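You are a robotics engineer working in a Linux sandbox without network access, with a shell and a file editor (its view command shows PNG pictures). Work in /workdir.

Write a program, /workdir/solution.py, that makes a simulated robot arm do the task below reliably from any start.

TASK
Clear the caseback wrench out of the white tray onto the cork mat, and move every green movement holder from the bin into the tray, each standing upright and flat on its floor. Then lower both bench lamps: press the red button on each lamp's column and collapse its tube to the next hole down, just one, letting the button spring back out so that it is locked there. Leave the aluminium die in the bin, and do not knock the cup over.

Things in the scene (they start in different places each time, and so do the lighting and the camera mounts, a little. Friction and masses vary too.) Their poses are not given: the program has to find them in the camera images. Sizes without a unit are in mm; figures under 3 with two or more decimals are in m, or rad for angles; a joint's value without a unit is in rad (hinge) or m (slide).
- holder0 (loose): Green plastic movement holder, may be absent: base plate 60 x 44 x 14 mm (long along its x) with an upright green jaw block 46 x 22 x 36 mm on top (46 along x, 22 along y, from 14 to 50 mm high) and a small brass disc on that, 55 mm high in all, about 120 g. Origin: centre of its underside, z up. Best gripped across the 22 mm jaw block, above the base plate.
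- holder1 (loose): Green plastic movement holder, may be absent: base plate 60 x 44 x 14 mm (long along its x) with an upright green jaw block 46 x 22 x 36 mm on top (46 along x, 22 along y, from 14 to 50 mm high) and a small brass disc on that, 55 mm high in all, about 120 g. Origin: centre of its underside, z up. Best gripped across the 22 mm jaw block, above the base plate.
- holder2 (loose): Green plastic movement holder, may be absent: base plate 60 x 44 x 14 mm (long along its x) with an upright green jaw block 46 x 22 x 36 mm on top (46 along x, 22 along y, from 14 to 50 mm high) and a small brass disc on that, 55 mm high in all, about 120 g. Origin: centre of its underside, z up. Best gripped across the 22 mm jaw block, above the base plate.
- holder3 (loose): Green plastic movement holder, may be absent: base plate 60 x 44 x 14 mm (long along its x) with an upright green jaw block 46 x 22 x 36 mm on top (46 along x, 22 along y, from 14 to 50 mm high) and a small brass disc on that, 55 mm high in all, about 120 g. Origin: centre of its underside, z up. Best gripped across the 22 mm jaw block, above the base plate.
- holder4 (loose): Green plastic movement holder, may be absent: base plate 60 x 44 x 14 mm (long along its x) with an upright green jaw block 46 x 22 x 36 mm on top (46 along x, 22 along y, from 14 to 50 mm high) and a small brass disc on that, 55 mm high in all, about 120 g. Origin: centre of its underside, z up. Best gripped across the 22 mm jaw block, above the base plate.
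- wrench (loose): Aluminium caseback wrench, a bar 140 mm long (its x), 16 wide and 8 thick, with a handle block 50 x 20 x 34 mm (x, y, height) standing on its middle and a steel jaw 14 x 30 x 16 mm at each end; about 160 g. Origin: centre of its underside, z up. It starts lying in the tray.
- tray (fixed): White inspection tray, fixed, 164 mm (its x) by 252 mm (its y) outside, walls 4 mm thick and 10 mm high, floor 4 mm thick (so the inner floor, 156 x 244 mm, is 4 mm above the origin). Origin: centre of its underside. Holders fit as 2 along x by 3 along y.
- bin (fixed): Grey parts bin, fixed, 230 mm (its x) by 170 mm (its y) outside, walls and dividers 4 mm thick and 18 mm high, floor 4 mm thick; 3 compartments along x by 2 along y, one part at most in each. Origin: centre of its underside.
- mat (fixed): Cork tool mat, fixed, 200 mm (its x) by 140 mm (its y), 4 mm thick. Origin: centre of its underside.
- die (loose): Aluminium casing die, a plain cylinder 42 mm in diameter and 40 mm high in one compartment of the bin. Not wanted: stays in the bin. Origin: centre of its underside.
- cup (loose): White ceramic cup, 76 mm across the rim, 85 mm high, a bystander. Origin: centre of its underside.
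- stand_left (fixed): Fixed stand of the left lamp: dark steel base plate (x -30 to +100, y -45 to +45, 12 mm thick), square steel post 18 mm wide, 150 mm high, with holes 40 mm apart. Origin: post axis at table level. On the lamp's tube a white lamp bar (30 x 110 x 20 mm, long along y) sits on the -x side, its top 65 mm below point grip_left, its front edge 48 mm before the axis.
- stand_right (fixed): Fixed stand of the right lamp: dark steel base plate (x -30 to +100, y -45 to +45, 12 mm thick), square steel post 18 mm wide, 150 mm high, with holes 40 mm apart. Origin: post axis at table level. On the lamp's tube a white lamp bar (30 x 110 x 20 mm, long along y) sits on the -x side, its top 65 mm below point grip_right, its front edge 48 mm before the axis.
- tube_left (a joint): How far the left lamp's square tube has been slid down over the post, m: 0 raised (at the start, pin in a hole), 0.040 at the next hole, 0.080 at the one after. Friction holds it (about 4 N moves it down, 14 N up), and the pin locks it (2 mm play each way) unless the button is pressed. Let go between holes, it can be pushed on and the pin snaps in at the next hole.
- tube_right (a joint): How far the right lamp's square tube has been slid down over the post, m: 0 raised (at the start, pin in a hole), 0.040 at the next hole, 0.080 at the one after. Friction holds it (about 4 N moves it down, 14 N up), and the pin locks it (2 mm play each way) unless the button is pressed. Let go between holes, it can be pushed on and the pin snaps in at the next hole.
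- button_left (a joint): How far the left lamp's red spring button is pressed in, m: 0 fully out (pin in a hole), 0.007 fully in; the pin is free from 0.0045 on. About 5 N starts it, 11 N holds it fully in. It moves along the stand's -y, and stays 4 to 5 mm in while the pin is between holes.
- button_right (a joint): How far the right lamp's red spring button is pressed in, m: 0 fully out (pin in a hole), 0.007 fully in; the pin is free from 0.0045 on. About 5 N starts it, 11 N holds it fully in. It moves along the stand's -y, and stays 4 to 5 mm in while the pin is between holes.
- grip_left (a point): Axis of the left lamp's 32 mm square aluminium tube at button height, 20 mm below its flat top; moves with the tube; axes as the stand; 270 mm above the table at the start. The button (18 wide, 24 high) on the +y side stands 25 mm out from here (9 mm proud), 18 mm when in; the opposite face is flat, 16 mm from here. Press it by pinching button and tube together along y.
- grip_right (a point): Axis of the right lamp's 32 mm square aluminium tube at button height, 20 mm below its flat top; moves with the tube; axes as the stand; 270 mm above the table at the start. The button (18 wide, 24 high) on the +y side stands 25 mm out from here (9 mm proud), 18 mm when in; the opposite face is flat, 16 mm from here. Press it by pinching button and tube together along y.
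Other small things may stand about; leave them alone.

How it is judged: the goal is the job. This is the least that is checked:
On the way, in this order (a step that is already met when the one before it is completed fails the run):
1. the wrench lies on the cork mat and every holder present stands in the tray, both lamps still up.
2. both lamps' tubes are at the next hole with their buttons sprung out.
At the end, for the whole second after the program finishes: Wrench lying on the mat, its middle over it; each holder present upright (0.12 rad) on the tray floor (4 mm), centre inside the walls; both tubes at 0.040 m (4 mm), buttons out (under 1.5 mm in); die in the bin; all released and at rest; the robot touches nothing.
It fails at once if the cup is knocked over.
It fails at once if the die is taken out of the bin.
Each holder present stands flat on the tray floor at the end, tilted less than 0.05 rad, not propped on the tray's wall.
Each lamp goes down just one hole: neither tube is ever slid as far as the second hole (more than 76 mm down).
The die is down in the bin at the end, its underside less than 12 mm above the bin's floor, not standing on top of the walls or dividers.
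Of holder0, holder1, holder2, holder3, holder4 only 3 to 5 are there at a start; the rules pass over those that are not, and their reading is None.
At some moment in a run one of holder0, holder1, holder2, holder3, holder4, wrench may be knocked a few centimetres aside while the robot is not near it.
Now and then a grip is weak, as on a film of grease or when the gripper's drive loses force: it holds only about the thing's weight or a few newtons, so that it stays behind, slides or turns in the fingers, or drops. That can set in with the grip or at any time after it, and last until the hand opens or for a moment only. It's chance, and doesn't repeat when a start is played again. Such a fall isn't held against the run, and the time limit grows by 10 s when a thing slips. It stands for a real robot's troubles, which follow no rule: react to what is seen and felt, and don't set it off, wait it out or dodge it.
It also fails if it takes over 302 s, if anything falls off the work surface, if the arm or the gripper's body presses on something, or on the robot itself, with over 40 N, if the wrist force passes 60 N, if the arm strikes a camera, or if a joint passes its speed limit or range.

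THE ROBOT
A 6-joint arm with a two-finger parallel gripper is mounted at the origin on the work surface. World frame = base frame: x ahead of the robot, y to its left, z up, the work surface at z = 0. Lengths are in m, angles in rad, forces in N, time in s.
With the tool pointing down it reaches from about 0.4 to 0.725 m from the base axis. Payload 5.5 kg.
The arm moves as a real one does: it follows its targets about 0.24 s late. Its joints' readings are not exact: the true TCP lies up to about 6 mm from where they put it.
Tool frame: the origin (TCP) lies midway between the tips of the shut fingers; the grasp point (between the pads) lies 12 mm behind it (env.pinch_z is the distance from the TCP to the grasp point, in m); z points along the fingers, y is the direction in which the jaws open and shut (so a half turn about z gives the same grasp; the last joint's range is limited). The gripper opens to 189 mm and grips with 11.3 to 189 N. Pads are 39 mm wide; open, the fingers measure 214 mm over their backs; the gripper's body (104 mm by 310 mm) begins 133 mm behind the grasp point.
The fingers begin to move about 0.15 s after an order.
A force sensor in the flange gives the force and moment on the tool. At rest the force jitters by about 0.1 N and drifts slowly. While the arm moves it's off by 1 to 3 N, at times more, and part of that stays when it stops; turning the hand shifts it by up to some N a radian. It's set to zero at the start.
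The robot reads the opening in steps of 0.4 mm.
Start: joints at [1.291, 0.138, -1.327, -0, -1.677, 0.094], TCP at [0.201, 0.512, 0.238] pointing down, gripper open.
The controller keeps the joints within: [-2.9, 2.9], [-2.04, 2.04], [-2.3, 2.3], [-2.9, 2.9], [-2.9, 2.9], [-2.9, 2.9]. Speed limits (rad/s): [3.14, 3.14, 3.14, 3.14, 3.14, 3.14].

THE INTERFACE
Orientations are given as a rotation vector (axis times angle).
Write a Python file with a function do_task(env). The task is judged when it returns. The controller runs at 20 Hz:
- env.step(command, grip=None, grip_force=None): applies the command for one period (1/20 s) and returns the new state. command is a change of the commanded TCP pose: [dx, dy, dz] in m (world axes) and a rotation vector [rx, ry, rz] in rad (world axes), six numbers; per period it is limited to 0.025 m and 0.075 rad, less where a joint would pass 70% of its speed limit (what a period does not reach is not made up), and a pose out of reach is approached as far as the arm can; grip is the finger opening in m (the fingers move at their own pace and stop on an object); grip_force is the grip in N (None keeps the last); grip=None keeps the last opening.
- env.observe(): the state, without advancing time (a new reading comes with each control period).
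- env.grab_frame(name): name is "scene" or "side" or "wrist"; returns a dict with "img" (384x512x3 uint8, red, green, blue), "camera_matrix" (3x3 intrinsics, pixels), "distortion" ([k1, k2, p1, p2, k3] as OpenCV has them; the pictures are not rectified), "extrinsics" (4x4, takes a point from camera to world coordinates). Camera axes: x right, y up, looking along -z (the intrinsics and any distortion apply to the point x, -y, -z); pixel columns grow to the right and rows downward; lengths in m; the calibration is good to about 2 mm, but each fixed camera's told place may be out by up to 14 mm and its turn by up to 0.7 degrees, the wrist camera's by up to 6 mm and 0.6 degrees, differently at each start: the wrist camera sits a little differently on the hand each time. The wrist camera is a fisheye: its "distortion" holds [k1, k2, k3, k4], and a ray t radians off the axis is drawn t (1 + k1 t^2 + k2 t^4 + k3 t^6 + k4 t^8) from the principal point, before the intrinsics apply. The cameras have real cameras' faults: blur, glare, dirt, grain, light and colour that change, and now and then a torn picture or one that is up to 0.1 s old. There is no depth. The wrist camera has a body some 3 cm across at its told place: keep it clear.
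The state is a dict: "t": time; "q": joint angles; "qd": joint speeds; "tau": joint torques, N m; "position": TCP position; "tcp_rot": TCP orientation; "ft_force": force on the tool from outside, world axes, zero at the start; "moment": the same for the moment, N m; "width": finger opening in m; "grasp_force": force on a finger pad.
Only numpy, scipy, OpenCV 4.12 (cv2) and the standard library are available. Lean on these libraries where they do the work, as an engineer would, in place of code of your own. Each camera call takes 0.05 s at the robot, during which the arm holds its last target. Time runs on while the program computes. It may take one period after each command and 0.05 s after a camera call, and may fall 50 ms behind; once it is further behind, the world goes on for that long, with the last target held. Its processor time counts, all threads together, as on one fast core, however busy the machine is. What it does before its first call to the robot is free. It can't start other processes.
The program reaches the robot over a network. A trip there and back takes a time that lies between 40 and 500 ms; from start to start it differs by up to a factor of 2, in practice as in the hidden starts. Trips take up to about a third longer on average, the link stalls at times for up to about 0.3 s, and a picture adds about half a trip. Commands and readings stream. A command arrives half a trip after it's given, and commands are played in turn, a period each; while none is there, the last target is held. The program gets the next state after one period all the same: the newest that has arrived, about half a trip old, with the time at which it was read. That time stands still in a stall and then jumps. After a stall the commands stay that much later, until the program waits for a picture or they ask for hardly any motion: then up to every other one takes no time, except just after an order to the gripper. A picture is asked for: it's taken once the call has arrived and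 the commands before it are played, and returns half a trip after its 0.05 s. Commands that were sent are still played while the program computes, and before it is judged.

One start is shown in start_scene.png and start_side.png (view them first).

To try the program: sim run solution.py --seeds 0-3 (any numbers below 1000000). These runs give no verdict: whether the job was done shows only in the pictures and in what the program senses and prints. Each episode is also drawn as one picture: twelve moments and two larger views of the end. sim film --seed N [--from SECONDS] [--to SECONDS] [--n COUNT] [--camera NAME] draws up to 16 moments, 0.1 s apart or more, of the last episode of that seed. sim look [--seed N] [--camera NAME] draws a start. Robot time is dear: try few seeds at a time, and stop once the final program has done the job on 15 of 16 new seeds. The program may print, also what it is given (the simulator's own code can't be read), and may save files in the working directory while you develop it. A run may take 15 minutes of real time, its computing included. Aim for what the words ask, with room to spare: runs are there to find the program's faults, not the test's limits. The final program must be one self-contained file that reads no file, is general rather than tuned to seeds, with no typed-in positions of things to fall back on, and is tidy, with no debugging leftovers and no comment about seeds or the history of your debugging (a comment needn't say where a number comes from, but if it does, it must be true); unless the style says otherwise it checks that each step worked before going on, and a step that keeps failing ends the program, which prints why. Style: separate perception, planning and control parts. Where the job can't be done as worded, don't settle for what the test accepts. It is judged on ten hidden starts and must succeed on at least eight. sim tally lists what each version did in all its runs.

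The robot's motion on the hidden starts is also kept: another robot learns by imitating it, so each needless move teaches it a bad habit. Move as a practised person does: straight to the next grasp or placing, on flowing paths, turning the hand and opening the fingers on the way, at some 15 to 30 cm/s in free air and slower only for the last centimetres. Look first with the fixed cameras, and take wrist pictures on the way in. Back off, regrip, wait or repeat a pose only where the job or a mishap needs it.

View /workdir/start_scene.png

View /workdir/start_side.png

```bash
cd /workdir; ls -la; sim --help; sim run --help; sim film --help; sim look --help; nproc; python3 -c "import cv2,scipy,numpy;print(cv2.__version__,scipy.__version__,numpy.__version__)"; python3 -c "import matplotlib"
```

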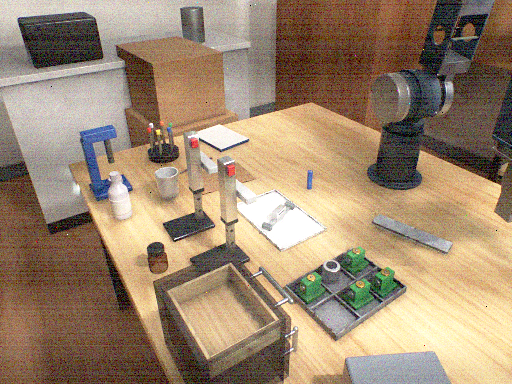

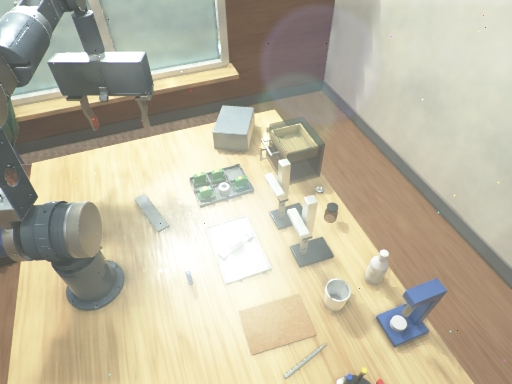

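```text
total 708
drwxr-xr-x  3 agent agent   4096 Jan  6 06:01 .
drwxr-xr-x 23 root  root    4096 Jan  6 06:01 ..
drwxr-xr-x  2 agent agent   4096 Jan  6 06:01 pics
-rw-r--r--  1 agent agent 475612 Jan  1  1970 start_scene.png
-rw-r--r--  1 agent agent 232044 Jan  1  1970 start_side.png
usage: sim [-h] {run,look,film,tally} ...

positional arguments:
  {run,look,film,tally}

options:
  -h, --help            show this help message and exit
usage: sim run [-h] [--seeds SEEDS] [--film] program

positional arguments:
  program

options:
  -h, --help     show this help message and exit
  --seeds SEEDS
  --film
usage: sim film [-h] [--seed SEED] [--from START] [--to STOP] [--n N]
                [--camera CAMERA]

options:
  -h, --help       show this help message and exit
  --seed SEED
  --from START
  --to STOP
  --n N
  --camera CAMERA
usage: sim look [-h] [--seed SEED] [--camera CAMERA]

options:
  -h, --help       show this help message and exit
  --seed SEED
  --camera CAMERA
4
4.12.0 1.16.1 2.3.5
Traceback (most recent call last):
  File "<string>", line 1, in <module>
    import matplotlib
ModuleNotFoundError: No module named 'matplotlib'
```

```bash
cd /workdir; for s in 1 2 3; do sim look --seed $s; done; sim look --seed 1 --camera wrist; ls -la pics; sim tally
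```

```text
picture: /workdir/pics/look_1.png
picture: /workdir/pics/look_2.png
picture: /workdir/pics/look_3.png
picture: /workdir/pics/look_4.png
total 1140
drwxr-xr-x 2 agent agent   4096 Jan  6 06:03 .
drwxr-xr-x 3 agent agent   4096 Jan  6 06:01 ..
-rw-r--r-- 1 agent agent 303240 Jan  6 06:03 look_1.png
-rw-r--r-- 1 agent agent 300345 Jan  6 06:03 look_2.png
-rw-r--r-- 1 agent agent 305964 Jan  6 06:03 look_3.png
-rw-r--r-- 1 agent agent 240966 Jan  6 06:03 look_4.png
no runs yet
```

```bash
cd /workdir; python3 -c "
import cv2,numpy as np
I=[cv2.imread(f'pics/look_{i}.png') for i in (1,2,3,4)]
print([i.shape for i in I])
cv2.imwrite('pics/a.png',np.vstack([np.hstack(I[:2]),np.hstack(I[2:])]))"
```

View /workdir/pics/a.png

```text
[(384, 512, 3), (384, 512, 3), (384, 512, 3), (384, 512, 3)]
```

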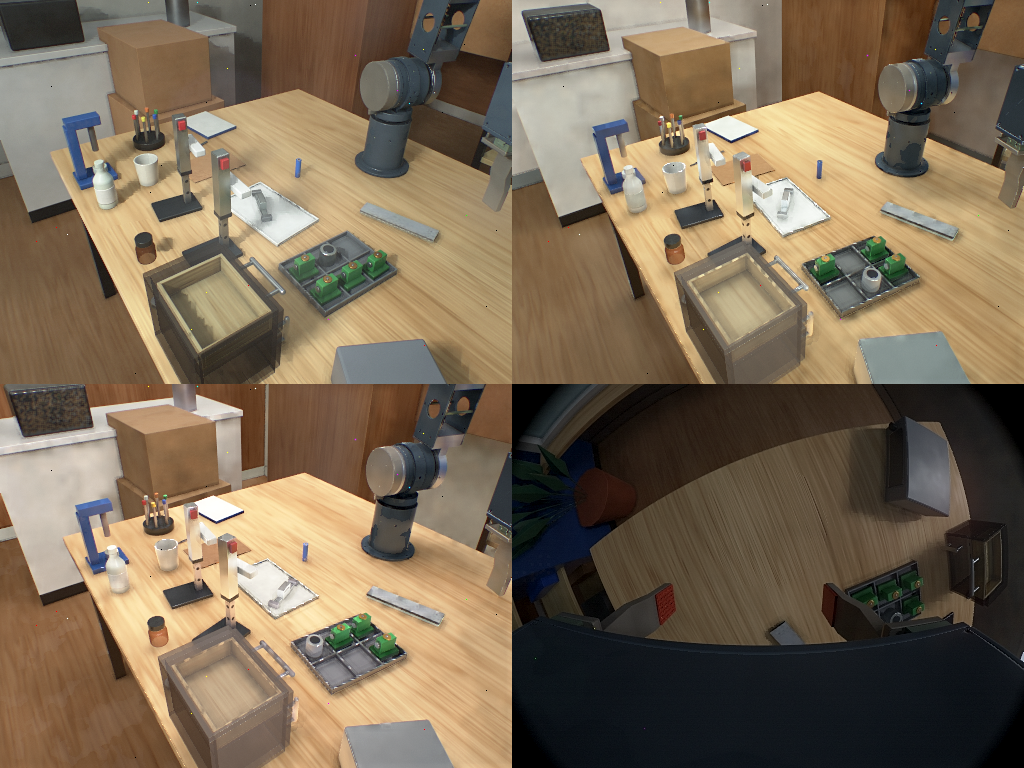

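```bash
cd /workdir; mkdir -p data; cat > c0.py <<'E'
import numpy as np, pickle, time, os
def do_task(env):
    s=env.observe(); print(s, env.pinch_z, [a for a in dir(env) if not a.startswith('_')])
    out=[]
    for k in range(2):
      for n in ('scene','side','wrist'):
        f=env.grab_frame(n); s=env.observe(); out.append((n,f,s)); print(n,s['t'])
        if k==0:
            np.set_printoptions(precision=4,suppress=True)
            print({a:b for a,b in f.items() if a!='img'})
    tag=int(out[0][1]['extrinsics'][0,3]*1e7)
    print('tag',tag, os.getcwd())
    pickle.dump(out,open(f'data/start_{tag}.pkl','wb'))
E
time sim run c0.py --seeds 0-5; ls data pics
```

```text
seed 0: ran (2.62 s)
  peaks (forces smoothed over 0.04 s; joint_speed as a share of its limit): {'wrist_N': 0.07, 'joint_speed': 0.0}
  printed:
    {'t': 0.0, 'q': array([ 1.29058456e+00,  1.37972429e-01, -1.32777876e+00,  1.17289845e-04,
           -1.67669649e+00,  9.35603691e-02]), 'qd': array([ 1.34107729e-03, -8.47710156e-04, -3.26843084e-03, -1.12435259e-03,
           -1.99240026e-03, -8.73676786e-05]), 'tau': array([ 2.10970799e-03, -7.07697741e+01,  4.42160690e+01, -2.61989726e+00,
           -7.34632502e-02,  1.36983466e-03]), 'position': array([0.20071698, 0.51187591, 0.2380508 ]), 'tcp_rot': array([ 2.59511710e+00,  1.76977583e+00, -1.15082081e-03]), 'ft_force': array([0., 0., 0.]), 'moment': array([-6.61017673e-05, -9.30072984e-04,  5.62610821e-04]), 'grasp_force': 0.0, 'width': 0.18837} 0.0115 ['PlanningError', 'grab_frame', 'observe', 'pinch_z', 'step']
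    scene 0.15
    {'camera_matrix': array([[391.672,   0.   , 253.028],
           [  0.   , 391.672, 173.652],
           [  0.   ,   0.   ,   1.   ]]), 'distortion': array([0., 0., 0., 0., 0.]), 'extrinsics': array([[-0.8345, -0.2931,  0.4666,  1.0482],
           [ 0.5509, -0.4653,  0.6928,  0.7392],
           [ 0.014 ,  0.8352,  0.5498,  0.7482],
           [ 0.    ,  0.    ,  0.    ,  1.    ]])}
    side 0.3833
    {'camera_matrix': array([[348.6  ,   0.   , 257.3  ],
           [  0.   , 347.664, 198.612],
           [  0.   ,   0.   ,   1.   ]]), 'distortion': array([-0.0518,  0.0537,  0.0002,  0.0013, -0.0175]), 'extrinsics': array([[ 0.9441,  0.2474, -0.218 ,  0.3206],
           [-0.3298,  0.7054, -0.6274, -0.7234],
           [-0.0014,  0.6643,  0.7475,  1.0161],
           [ 0.    ,  0.    ,  0.    ,  1.    ]])}
    wrist 0.5917
    {'camera_matrix': array([[212.116,   0.   , 252.668],
           [  0.   , 212.38 , 190.9  ],
           [  0.   ,   0.   ,   1.   ]]), 'distortion': array([-0.0184, -0.0012, -0.0013,  0.    ]), 'extrinsics': array([[ 0.9313,  0.3544,  0.0843,  0.2475],
           [-0.3643,  0.906 ,  0.2158,  0.5844],
           [ 0.0001, -0.2317,  0.9728,  0.4815],
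           [ 0.    ,  0.    ,  0.    ,  1.    ]])}
    scene 0.8167
    side 1.0333
    wrist 1.25
    tag 10481836 /workdir
seed 1: ran (3.03 s)
  peaks (forces smoothed over 0.04 s; joint_speed as a share of its limit): {'wrist_N': 0.07, 'joint_speed': 0.0}
  printed:
    {'t': 0.0, 'q': array([ 1.29060301e+00,  1.37989336e-01, -1.32780449e+00,  9.89261354e-05,
           -1.67669128e+00,  9.36091670e-02]), 'qd': array([-5.77055708e-04,  5.04439831e-04, -2.85932614e-03, -8.53731236e-05,
            3.34516513e-03,  2.33287567e-03]), 'tau': array([ 2.85658000e-03, -7.07742904e+01,  4.42177736e+01, -2.61938578e+00,
           -6.96573566e-02,  3.19946683e-03]), 'position': array([0.20071327, 0.51186808, 0.23802994]), 'tcp_rot': array([ 2.59511429e+00,  1.76971254e+00, -1.17773244e-03]), 'ft_force': array([0., 0., 0.]), 'moment': array([0.01078007, 0.0071863 , 0.00406205]), 'grasp_force': 0.0, 'width': 0.18837} 0.0115 ['PlanningError', 'grab_frame', 'observe', 'pinch_z', 'step']
    scene 0.2083
    {'camera_matrix': array([[391.672,   0.   , 253.028],
           [  0.   , 391.672, 173.652],
           [  0.   ,   0.   ,   1.   ]]), 'distortion': array([0., 0., 0., 0., 0.]), 'extrinsics': array([[-0.825 , -0.3   ,  0.4789,  1.0544],
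           [ 0.5651, -0.4487,  0.6924,  0.7201],
           [ 0.0071,  0.8418,  0.5397,  0.7022],
           [ 0.    ,  0.    ,  0.    ,  1.    ]])}
    side 0.4917
    {'camera_matrix': array([[348.6  ,   0.   , 257.3  ],
           [  0.   , 347.664, 198.612],
           [  0.   ,   0.   ,   1.   ]]), 'distortion': array([-0.0518,  0.0537,  0.0002,  0.0013, -0.0175]), 'extrinsics': array([[ 0.9338,  0.2832, -0.2187,  0.3204],
           [-0.3572,  0.7022, -0.6159, -0.7099],
           [-0.0208,  0.6533,  0.7568,  1.0315],
           [ 0.    ,  0.    ,  0.    ,  1.    ]])}
    wrist 0.7833
    {'camera_matrix': array([[212.116,   0.   , 252.668],
           [  0.   , 212.38 , 190.9  ],
           [  0.   ,   0.   ,   1.   ]]), 'distortion': array([-0.0184, -0.0012, -0.0013,  0.    ]), 'extrinsics': array([[ 0.9313,  0.3544,  0.0843,  0.2475],
           [-0.3643,  0.906 ,  0.2158,  0.5844],
           [ 0.0001, -0.2317,  0.9728,  0.4815],
           [ 0.    ,  0.    ,  0.    ,  1.    ]])}
    scene 1.0667
    side 1.3583
    wrist 1.6333
    tag 10544380 /workdir
seed 2: ran (2.89 s)
  peaks (forces smoothed over 0.04 s; joint_speed as a share of its limit): {'wrist_N': 0.07, 'joint_speed': 0.0}
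  printed:
    {'t': 0.0, 'q': array([ 1.29062784e+00,  1.37989968e-01, -1.32779263e+00,  1.15569449e-04,
           -1.67671136e+00,  9.36239679e-02]), 'qd': array([-0.00092296, -0.00122737,  0.00127319,  0.00103085,  0.00200114,
           -0.00212694]), 'tau': array([ 2.12208070e-03, -7.07773263e+01,  4.42159344e+01, -2.61996592e+00,
           -7.31507353e-02, -2.48874323e-03]), 'position': array([0.20069175, 0.51187097, 0.23803443]), 'tcp_rot': array([ 2.59510971e+00,  1.76973182e+00, -1.20499451e-03]), 'ft_force': array([0., 0., 0.]), 'moment': array([-0.00016549,  0.00156611,  0.00118099]), 'grasp_force': 0.0, 'width': 0.18837} 0.0115 ['PlanningError', 'grab_frame', 'observe', 'pinch_z', 'step']
    scene 0.25
    {'camera_matrix': array([[391.672,   0.   , 253.028],
           [  0.   , 391.672, 173.652],
           [  0.   ,   0.   ,   1.   ]]), 'distortion': array([0., 0., 0., 0., 0.]), 'extrinsics': array([[-0.8302, -0.3138,  0.4608,  1.0649],
           [ 0.5572, -0.4389,  0.7049,  0.7518],
           [-0.019 ,  0.8419,  0.5392,  0.7261],
           [ 0.    ,  0.    ,  0.    ,  1.    ]])}
    side 0.5
    {'camera_matrix': array([[348.6  ,   0.   , 257.3  ],
           [  0.   , 347.664, 198.612],
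           [  0.   ,   0.   ,   1.   ]]), 'distortion': array([-0.0518,  0.0537,  0.0002,  0.0013, -0.0175]), 'extrinsics': array([[ 0.9353,  0.2631, -0.2367,  0.3189],
           [-0.3537,  0.7184, -0.5989, -0.701 ],
           [ 0.0125,  0.6439,  0.765 ,  1.0547],
           [ 0.    ,  0.    ,  0.    ,  1.    ]])}
    wrist 0.775
    {'camera_matrix': array([[212.116,   0.   , 252.668],
           [  0.   , 212.38 , 190.9  ],
           [  0.   ,   0.   ,   1.   ]]), 'distortion': array([-0.0184, -0.0012, -0.0013,  0.    ]), 'extrinsics': array([[ 0.9313,  0.3544,  0.0843,  0.2475],
           [-0.3643,  0.906 ,  0.2158,  0.5843],
           [ 0.0001, -0.2317,  0.9728,  0.4815],
           [ 0.    ,  0.    ,  0.    ,  1.    ]])}
    scene 1.0167
    side 1.2667
    wrist 1.5333
    tag 10649284 /workdir
seed 3: ran (2.68 s)
  peaks (forces smoothed over 0.04 s; joint_speed as a share of its limit): {'wrist_N': 0.07, 'joint_speed': 0.0}
  printed:
    {'t': 0.0, 'q': array([ 1.29060995e+00,  1.37986648e-01, -1.32781105e+00,  1.13472879e-04,
           -1.67666645e+00,  9.35994462e-02]), 'qd': array([-0.00137975,  0.00140137, -0.00018714,  0.001583  , -0.00022753,
           -0.00147556]), 'tau': array([-7.60541350e-04, -7.07824270e+01,  4.42151585e+01, -2.61610195e+00,
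           -7.15254873e-02, -5.01727718e-04]), 'position': array([0.20070566, 0.51188032, 0.23802722]), 'tcp_rot': array([ 2.59511845e+00,  1.76974996e+00, -1.16690071e-03]), 'ft_force': array([0., 0., 0.]), 'moment': array([-0.00848655,  0.00132923,  0.00646951]), 'grasp_force': 0.0, 'width': 0.18837} 0.0115 ['PlanningError', 'grab_frame', 'observe', 'pinch_z', 'step']
    scene 0.1667
    {'camera_matrix': array([[391.672,   0.   , 253.028],
           [  0.   , 391.672, 173.652],
           [  0.   ,   0.   ,   1.   ]]), 'distortion': array([0., 0., 0., 0., 0.]), 'extrinsics': array([[-0.8316, -0.3063,  0.4632,  1.0668],
           [ 0.5552, -0.4443,  0.7031,  0.7382],
           [-0.0095,  0.8419,  0.5396,  0.7279],
           [ 0.    ,  0.    ,  0.    ,  1.    ]])}
    side 0.4167
    {'camera_matrix': array([[348.6  ,   0.   , 257.3  ],
           [  0.   , 347.664, 198.612],
           [  0.   ,   0.   ,   1.   ]]), 'distortion': array([-0.0518,  0.0537,  0.0002,  0.0013, -0.0175]), 'extrinsics': array([[ 0.9364,  0.2581, -0.2378,  0.3   ],
           [-0.3507,  0.7128, -0.6074, -0.6918],
           [ 0.0127,  0.6522,  0.758 ,  1.0206],
           [ 0.    ,  0.    ,  0.    ,  1.    ]])}
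    wrist 0.6333
    {'camera_matrix': array([[212.116,   0.   , 252.668],
           [  0.   , 212.38 , 190.9  ],
           [  0.   ,   0.   ,   1.   ]]), 'distortion': array([-0.0184, -0.0012, -0.0013,  0.    ]), 'extrinsics': array([[ 0.9313,  0.3544,  0.0843,  0.2475],
           [-0.3643,  0.906 ,  0.2158,  0.5844],
           [ 0.0001, -0.2317,  0.9728,  0.4815],
           [ 0.    ,  0.    ,  0.    ,  1.    ]])}
    scene 0.8667
    side 1.0917
    wrist 1.3083
    tag 10667553 /workdir
seed 4: ran (3.09 s)
  peaks (forces smoothed over 0.04 s; joint_speed as a share of its limit): {'wrist_N': 0.07, 'joint_speed': 0.0}
  printed:
    {'t': 0.0, 'q': array([ 1.29060736e+00,  1.37990113e-01, -1.32779783e+00,  1.28265766e-04,
           -1.67668743e+00,  9.35981886e-02]), 'qd': array([-0.00034913,  0.00067231, -0.00127966, -0.00120806, -0.00095981,
            0.00057244]), 'tau': array([ 1.52143700e-03, -7.07799986e+01,  4.42151431e+01, -2.61860011e+00,
           -7.62308639e-02, -1.89252503e-03]), 'position': array([0.20069901, 0.51187742, 0.23803095]), 'tcp_rot': array([ 2.59512168e+00,  1.76975259e+00, -1.19522612e-03]), 'ft_force': array([0., 0., 0.]), 'moment': array([ 0.00150545, -0.00281569,  0.01317605]), 'grasp_force': 0.0, 'width': 0.18837} 0.0115 ['PlanningError', 'grab_frame', 'observe', 'pinch_z', 'step']
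    scene 0.225
    {'camera_matrix': array([[391.672,   0.   , 253.028],
           [  0.   , 391.672, 173.652],
           [  0.   ,   0.   ,   1.   ]]), 'distortion': array([0., 0., 0., 0., 0.]), 'extrinsics': array([[-0.8201, -0.303 ,  0.4855,  1.0635],
           [ 0.5723, -0.4284,  0.6993,  0.7608],
           [-0.0039,  0.8513,  0.5247,  0.7344],
           [ 0.    ,  0.    ,  0.    ,  1.    ]])}
    side 0.5167
    {'camera_matrix': array([[348.6  ,   0.   , 257.3  ],
           [  0.   , 347.664, 198.612],
           [  0.   ,   0.   ,   1.   ]]), 'distortion': array([-0.0518,  0.0537,  0.0002,  0.0013, -0.0175]), 'extrinsics': array([[ 0.9598,  0.2154, -0.1797,  0.3357],
           [-0.2805,  0.7257, -0.6282, -0.7398],
           [-0.0049,  0.6534,  0.757 ,  1.0463],
           [ 0.    ,  0.    ,  0.    ,  1.    ]])}
    wrist 0.7833
    {'camera_matrix': array([[212.116,   0.   , 252.668],
           [  0.   , 212.38 , 190.9  ],
           [  0.   ,   0.   ,   1.   ]]), 'distortion': array([-0.0184, -0.0012, -0.0013,  0.    ]), 'extrinsics': array([[ 0.9313,  0.3544,  0.0843,  0.2475],
           [-0.3643,  0.906 ,  0.2158,  0.5844],
           [ 0.0001, -0.2317,  0.9728,  0.4815],
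           [ 0.    ,  0.    ,  0.    ,  1.    ]])}
    scene 1.0583
    side 1.4
    wrist 1.7083
    tag 10634718 /workdir
seed 5: ran (3.35 s)
  peaks (forces smoothed over 0.04 s; joint_speed as a share of its limit): {'wrist_N': 0.07, 'joint_speed': 0.0}
  printed:
    {'t': 0.0, 'q': array([ 1.29061134e+00,  1.37970551e-01, -1.32780263e+00,  8.53388683e-05,
           -1.67668393e+00,  9.35750075e-02]), 'qd': array([ 0.00070774,  0.00294286, -0.00184299, -0.00244562,  0.00117531,
           -0.00013098]), 'tau': array([ 1.86211107e-03, -7.07863110e+01,  4.42116934e+01, -2.61701268e+00,
           -7.71552506e-02,  1.59563744e-03]), 'position': array([0.20071664, 0.51187301, 0.238042  ]), 'tcp_rot': array([ 2.59508415e+00,  1.76977004e+00, -1.13034926e-03]), 'ft_force': array([0., 0., 0.]), 'moment': array([-0.01268051, -0.00445987, -0.00108182]), 'grasp_force': 0.0, 'width': 0.18837} 0.0115 ['PlanningError', 'grab_frame', 'observe', 'pinch_z', 'step']
    scene 0.4333
    {'camera_matrix': array([[391.672,   0.   , 253.028],
           [  0.   , 391.672, 173.652],
           [  0.   ,   0.   ,   1.   ]]), 'distortion': array([0., 0., 0., 0., 0.]), 'extrinsics': array([[-0.8507, -0.2628,  0.4553,  1.0583],
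           [ 0.5253, -0.4603,  0.7157,  0.732 ],
           [ 0.0215,  0.848 ,  0.5296,  0.7308],
           [ 0.    ,  0.    ,  0.    ,  1.    ]])}
    side 0.725
    {'camera_matrix': array([[348.6  ,   0.   , 257.3  ],
           [  0.   , 347.664, 198.612],
           [  0.   ,   0.   ,   1.   ]]), 'distortion': array([-0.0518,  0.0537,  0.0002,  0.0013, -0.0175]), 'extrinsics': array([[ 0.9318,  0.2809, -0.23  ,  0.2991],
           [-0.3626,  0.6898, -0.6266, -0.714 ],
           [-0.0174,  0.6673,  0.7446,  1.0414],
           [ 0.    ,  0.    ,  0.    ,  1.    ]])}
    wrist 1.025
    {'camera_matrix': array([[212.116,   0.   , 252.668],
           [  0.   , 212.38 , 190.9  ],
           [  0.   ,   0.   ,   1.   ]]), 'distortion': array([-0.0184, -0.0012, -0.0013,  0.    ]), 'extrinsics': array([[ 0.9313,  0.3544,  0.0843,  0.2475],
           [-0.3643,  0.906 ,  0.2158,  0.5843],
           [ 0.0001, -0.2317,  0.9728,  0.4815],
           [ 0.    ,  0.    ,  0.    ,  1.    ]])}
    scene 1.325
    side 1.6583
    wrist 1.9667
    tag 10583329 /workdir
6 run
data:
start_10481836.pkl
start_10544380.pkl
start_10583329.pkl
start_10634718.pkl
start_10649284.pkl
start_10667553.pkl

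pics:
a.png
look_1.png
look_2.png
look_3.png
look_4.png

real	0m13.821s
user	0m0.040s
sys	0m0.000s
```

```bash
cd /workdir; i=0; for t in 10481836 10544380 10649284 10667553 10634718 10583329; do mv data/start_$t.pkl data/s$i.pkl; i=$((i+1)); done
cat > dev.py <<'E'
import numpy as np, cv2, pickle
def project(f,P):
    P=np.asarray(P,float); sh=P.shape[:-1]
    E=f['extrinsics']; c=(P.reshape(-1,3)-E[:3,3])@E[:3,:3]*[1,-1,-1]
    K=f['camera_matrix']; d=np.asarray(f['distortion'])
    if len(d)==4:
        r=np.hypot(c[:,0],c[:,1])+1e-12; t=np.arctan2(r,c[:,2]); td=t*(1+d[0]*t**2+d[1]*t**4+d[2]*t**6+d[3]*t**8)
        uv=c[:,:2]*(td/r)[:,None]*[K[0,0],K[1,1]]+K[:2,2]
    else:
        uv=cv2.projectPoints(c,np.zeros(3),np.zeros(3),K,d)[0][:,0]
    return uv.reshape(*sh,2)
def ortho(f,z=0.004,x=(0.2,0.95),y=(-0.5,0.5),res=0.0015):
    X,Y=np.meshgrid(np.arange(x[1],x[0],-res),np.arange(y[1],y[0],-res),indexing='ij')
    uv=project(f,np.stack([X,Y,X*0+z],-1)).astype(np.float32)
    return cv2.remap(f['img'],uv[...,0],uv[...,1],cv2.INTER_CUBIC)
def save(n,im): cv2.imwrite('pics/'+n+'.png',np.ascontiguousarray(im[...,::-1]) if im.ndim==3 else im)
E
python3 -c "
from dev import *
rows=[];raw=[]
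for i in range(6):
    o=pickle.load(open(f'data/s{i}.pkl','rb'))
    rows.append(np.hstack([ortho(o[0][1],res=.002),ortho(o[1][1],res=.002)]))
    raw.append(np.hstack([o[0][1]['img'],o[1][1]['img'],o[2][1]['img']]))
save('a',np.hstack([np.vstack(rows[:3]),np.vstack(rows[3:])]))
save('b',np.vstack(raw[1:]))
"
```

View /workdir/pics/a.png

View /workdir/pics/b.png

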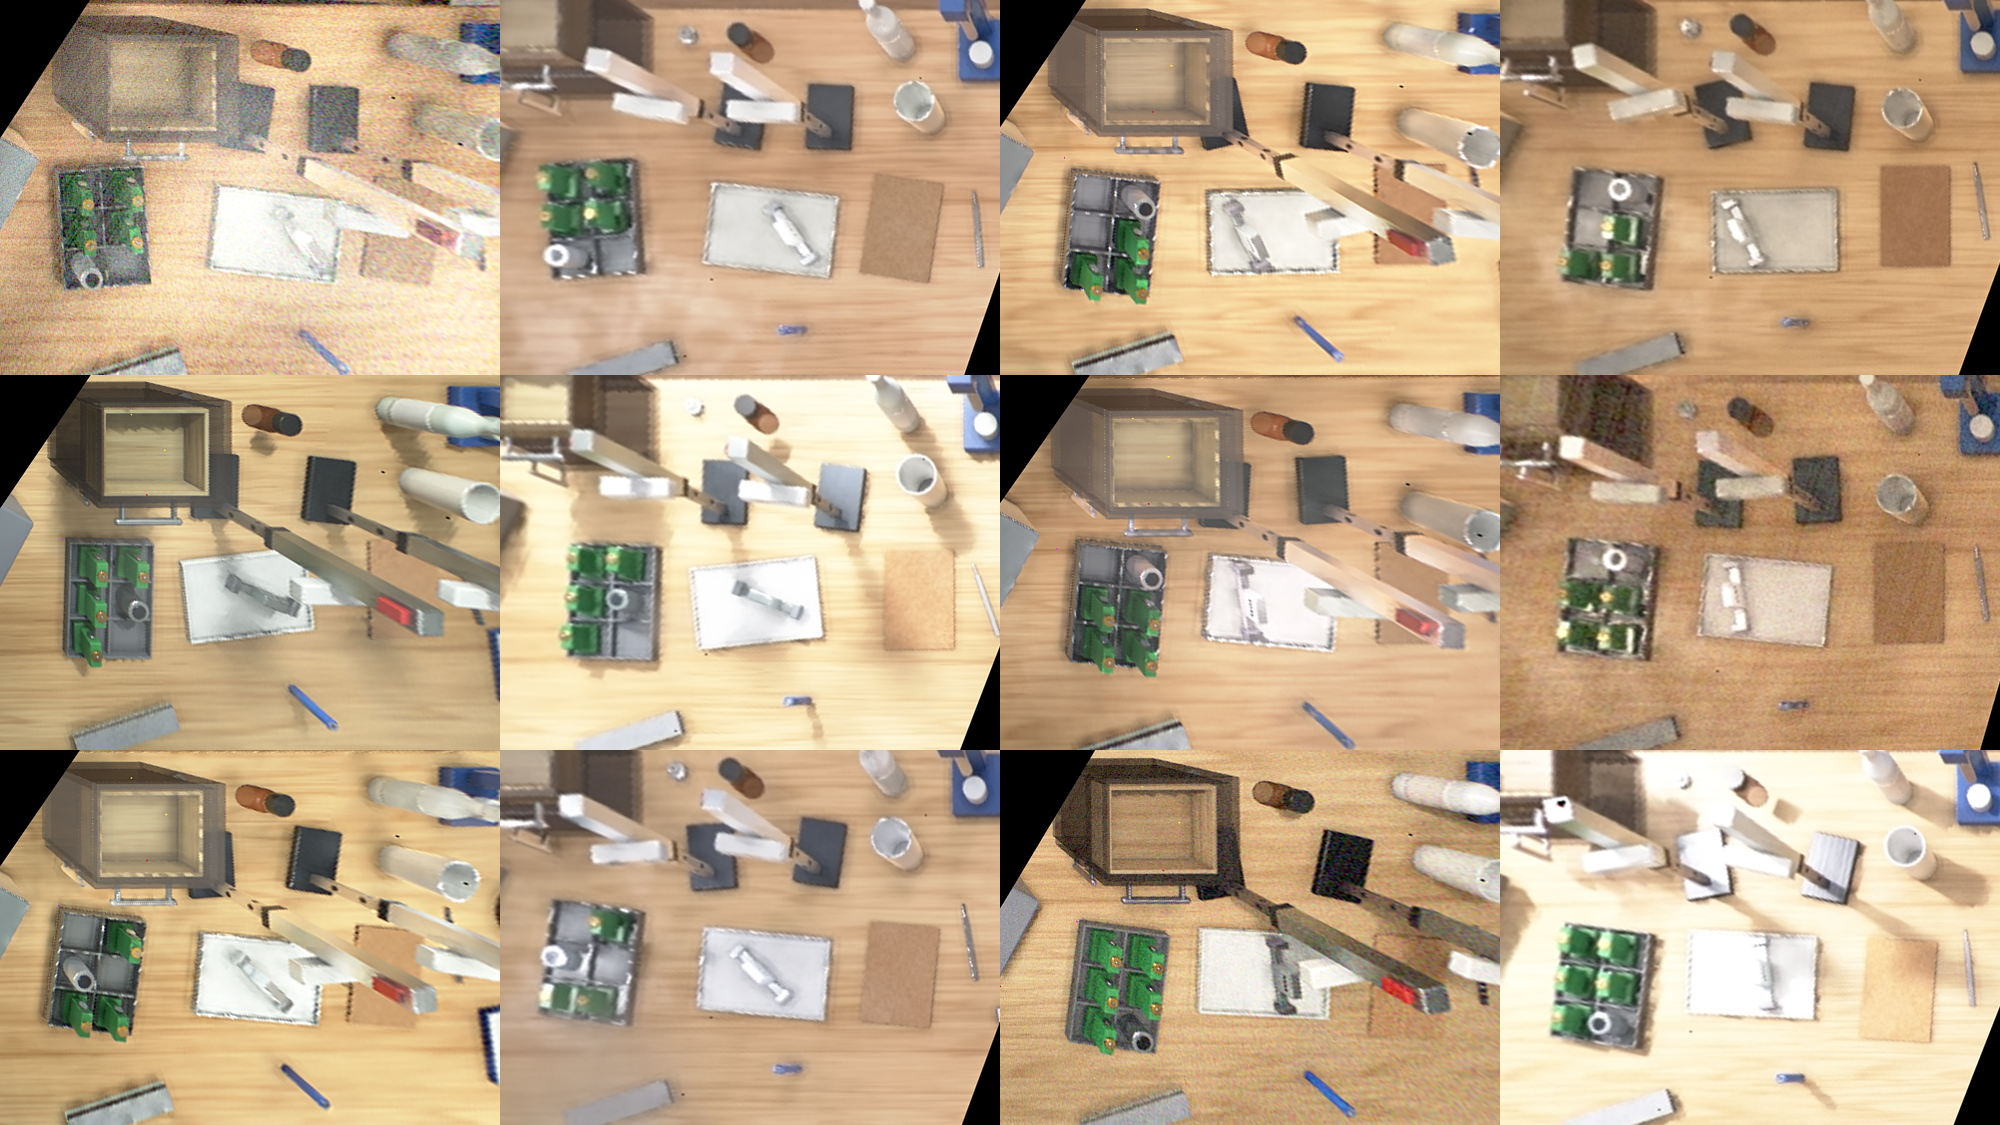

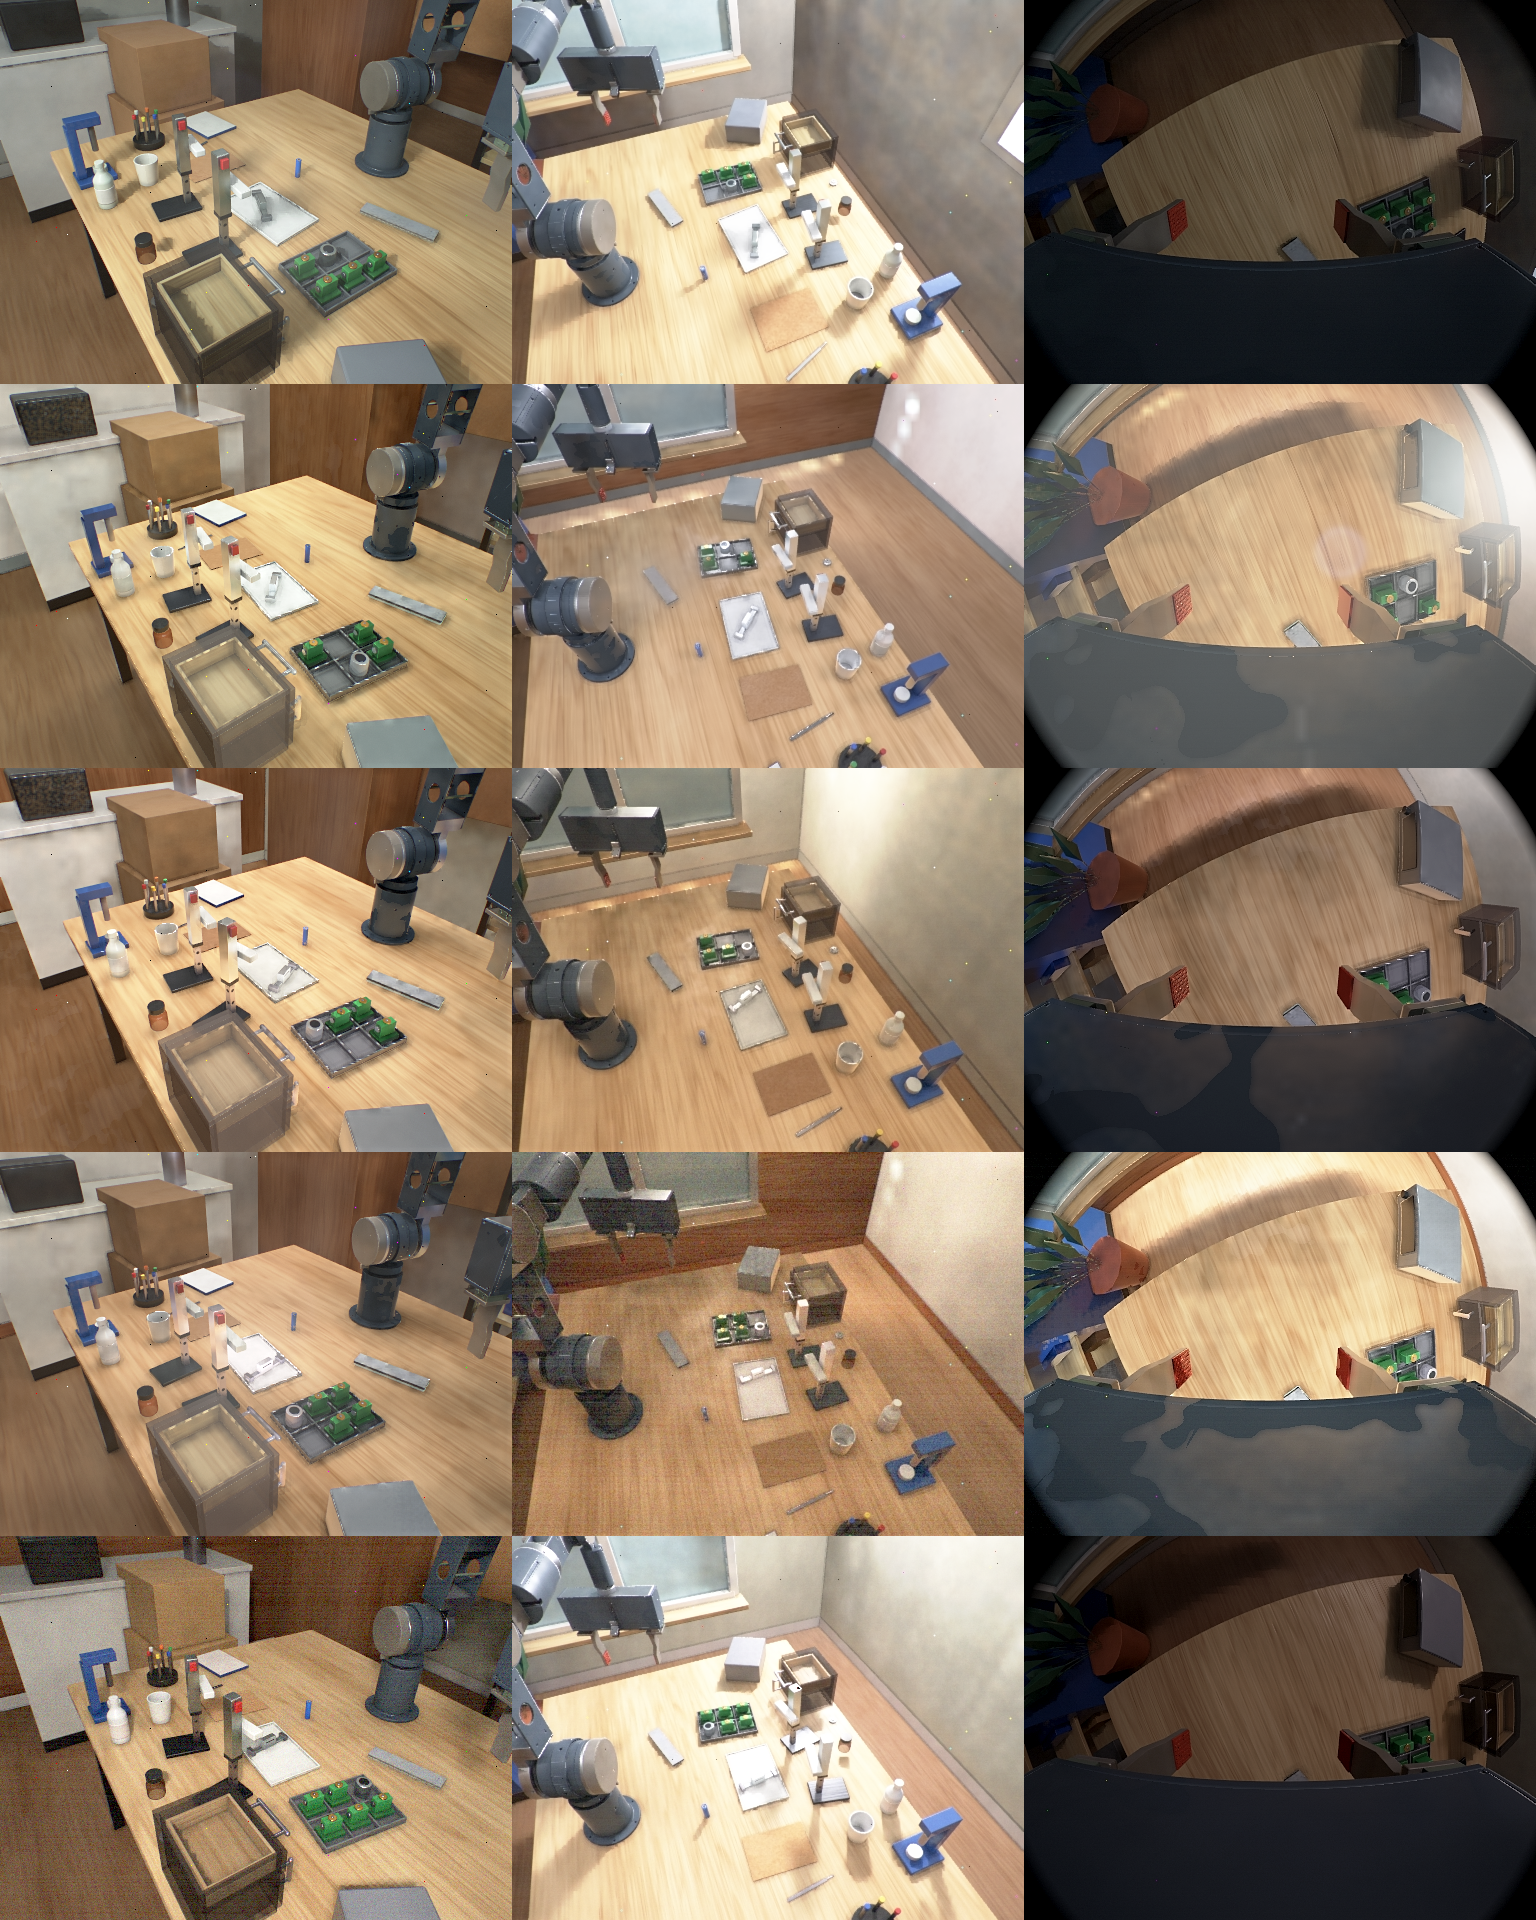

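```bash
cd /workdir; cat > c1.py <<'E'
import numpy as np, pickle
from scipy.spatial.transform import Rotation as R
def rot(y): return R.from_euler('z',y)*R.from_euler('x',np.pi)
def do_task(env):
    s=env.observe(); out=[]; log=[]
    M=R.from_rotvec(s['tcp_rot']).as_matrix()
    cur=np.r_[s['position'],np.arctan2(M[1,0],M[0,0])]
    def go(p,g=None,hold=5):
        nonlocal cur
        p=np.array(p); a=cur.copy(); n=int(max(np.linalg.norm((p-a)[:3])/0.2,abs(p[3]-a[3])/0.8,0.6)*20)
        for i in range(1,n+1+hold):
            u=min(1,i/n); q=a+(p-a)*(3*u*u-2*u**3)
            s=env.step(np.r_[(q-cur)[:3],0,0,q[3]-cur[3]],grip=g); cur=q; log.append((cur,g,s))
    def snap(n):
        f=env.grab_frame(n); out.append((n,f,env.observe()))
    for n in ('scene','side','wrist'): snap(n)
    go([.44,.2,.2,.3],.07);snap('wrist')
    go([.48,-.04,.13,0]);snap('wrist')
    go([.49,-.3,.13,0]);snap('wrist')
    go([.50,.29,.13,0],.06);snap('wrist');snap('scene');snap('side')
    go([.55,.08,.34,0],.08);snap('wrist')
    go([.68,.05,.34,0]);snap('wrist');snap('scene');snap('side')
    go([.68,-.15,.34,0]);snap('wrist')
    go([.68,-.15,.34,0],0.0,8);snap('wrist')
    tag=int(out[0][1]['extrinsics'][0,3]*1e7); print(tag)
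    pickle.dump((out,log),open(f'data/v_{tag}.pkl','wb'))
E
time sim run c1.py --seeds 5-8; ls -tr data pics
```

```text
seed 5: ran (19.74 s)
  peaks (forces smoothed over 0.04 s; joint_speed as a share of its limit): {'wrist_N': 2.82, 'joint_speed': 0.43}
  printed:
    10583329
seed 6: ran (19.05 s)
  peaks (forces smoothed over 0.04 s; joint_speed as a share of its limit): {'wrist_N': 2.81, 'joint_speed': 0.42}
  printed:
    10517291
seed 7: ran (18.17 s)
  peaks (forces smoothed over 0.04 s; joint_speed as a share of its limit): {'wrist_N': 3.35, 'joint_speed': 0.43}
  printed:
    10402918
seed 8: ran (18.29 s)
  peaks (forces smoothed over 0.04 s; joint_speed as a share of its limit): {'wrist_N': 2.82, 'joint_speed': 0.41}
  printed:
    10860931
seed 5 drawn, picture: /workdir/pics/film_10_5.png
seed 6 drawn, picture: /workdir/pics/film_10_6.png
seed 7 drawn, picture: /workdir/pics/film_10_7.png
seed 8 drawn, picture: /workdir/pics/film_10_8.png
4 run
data:
s3.pkl
s2.pkl
s1.pkl
s0.pkl
s4.pkl
s5.pkl
v_10583329.pkl
v_10860931.pkl
v_10517291.pkl
v_10402918.pkl

pics:
look_1.png
look_2.png
look_3.png
look_4.png
a.png
b.png
film_10_5.png
film_10_6.png
film_10_7.png
film_10_8.png

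real	0m45.488s
user	0m0.067s
sys	0m0.008s
```

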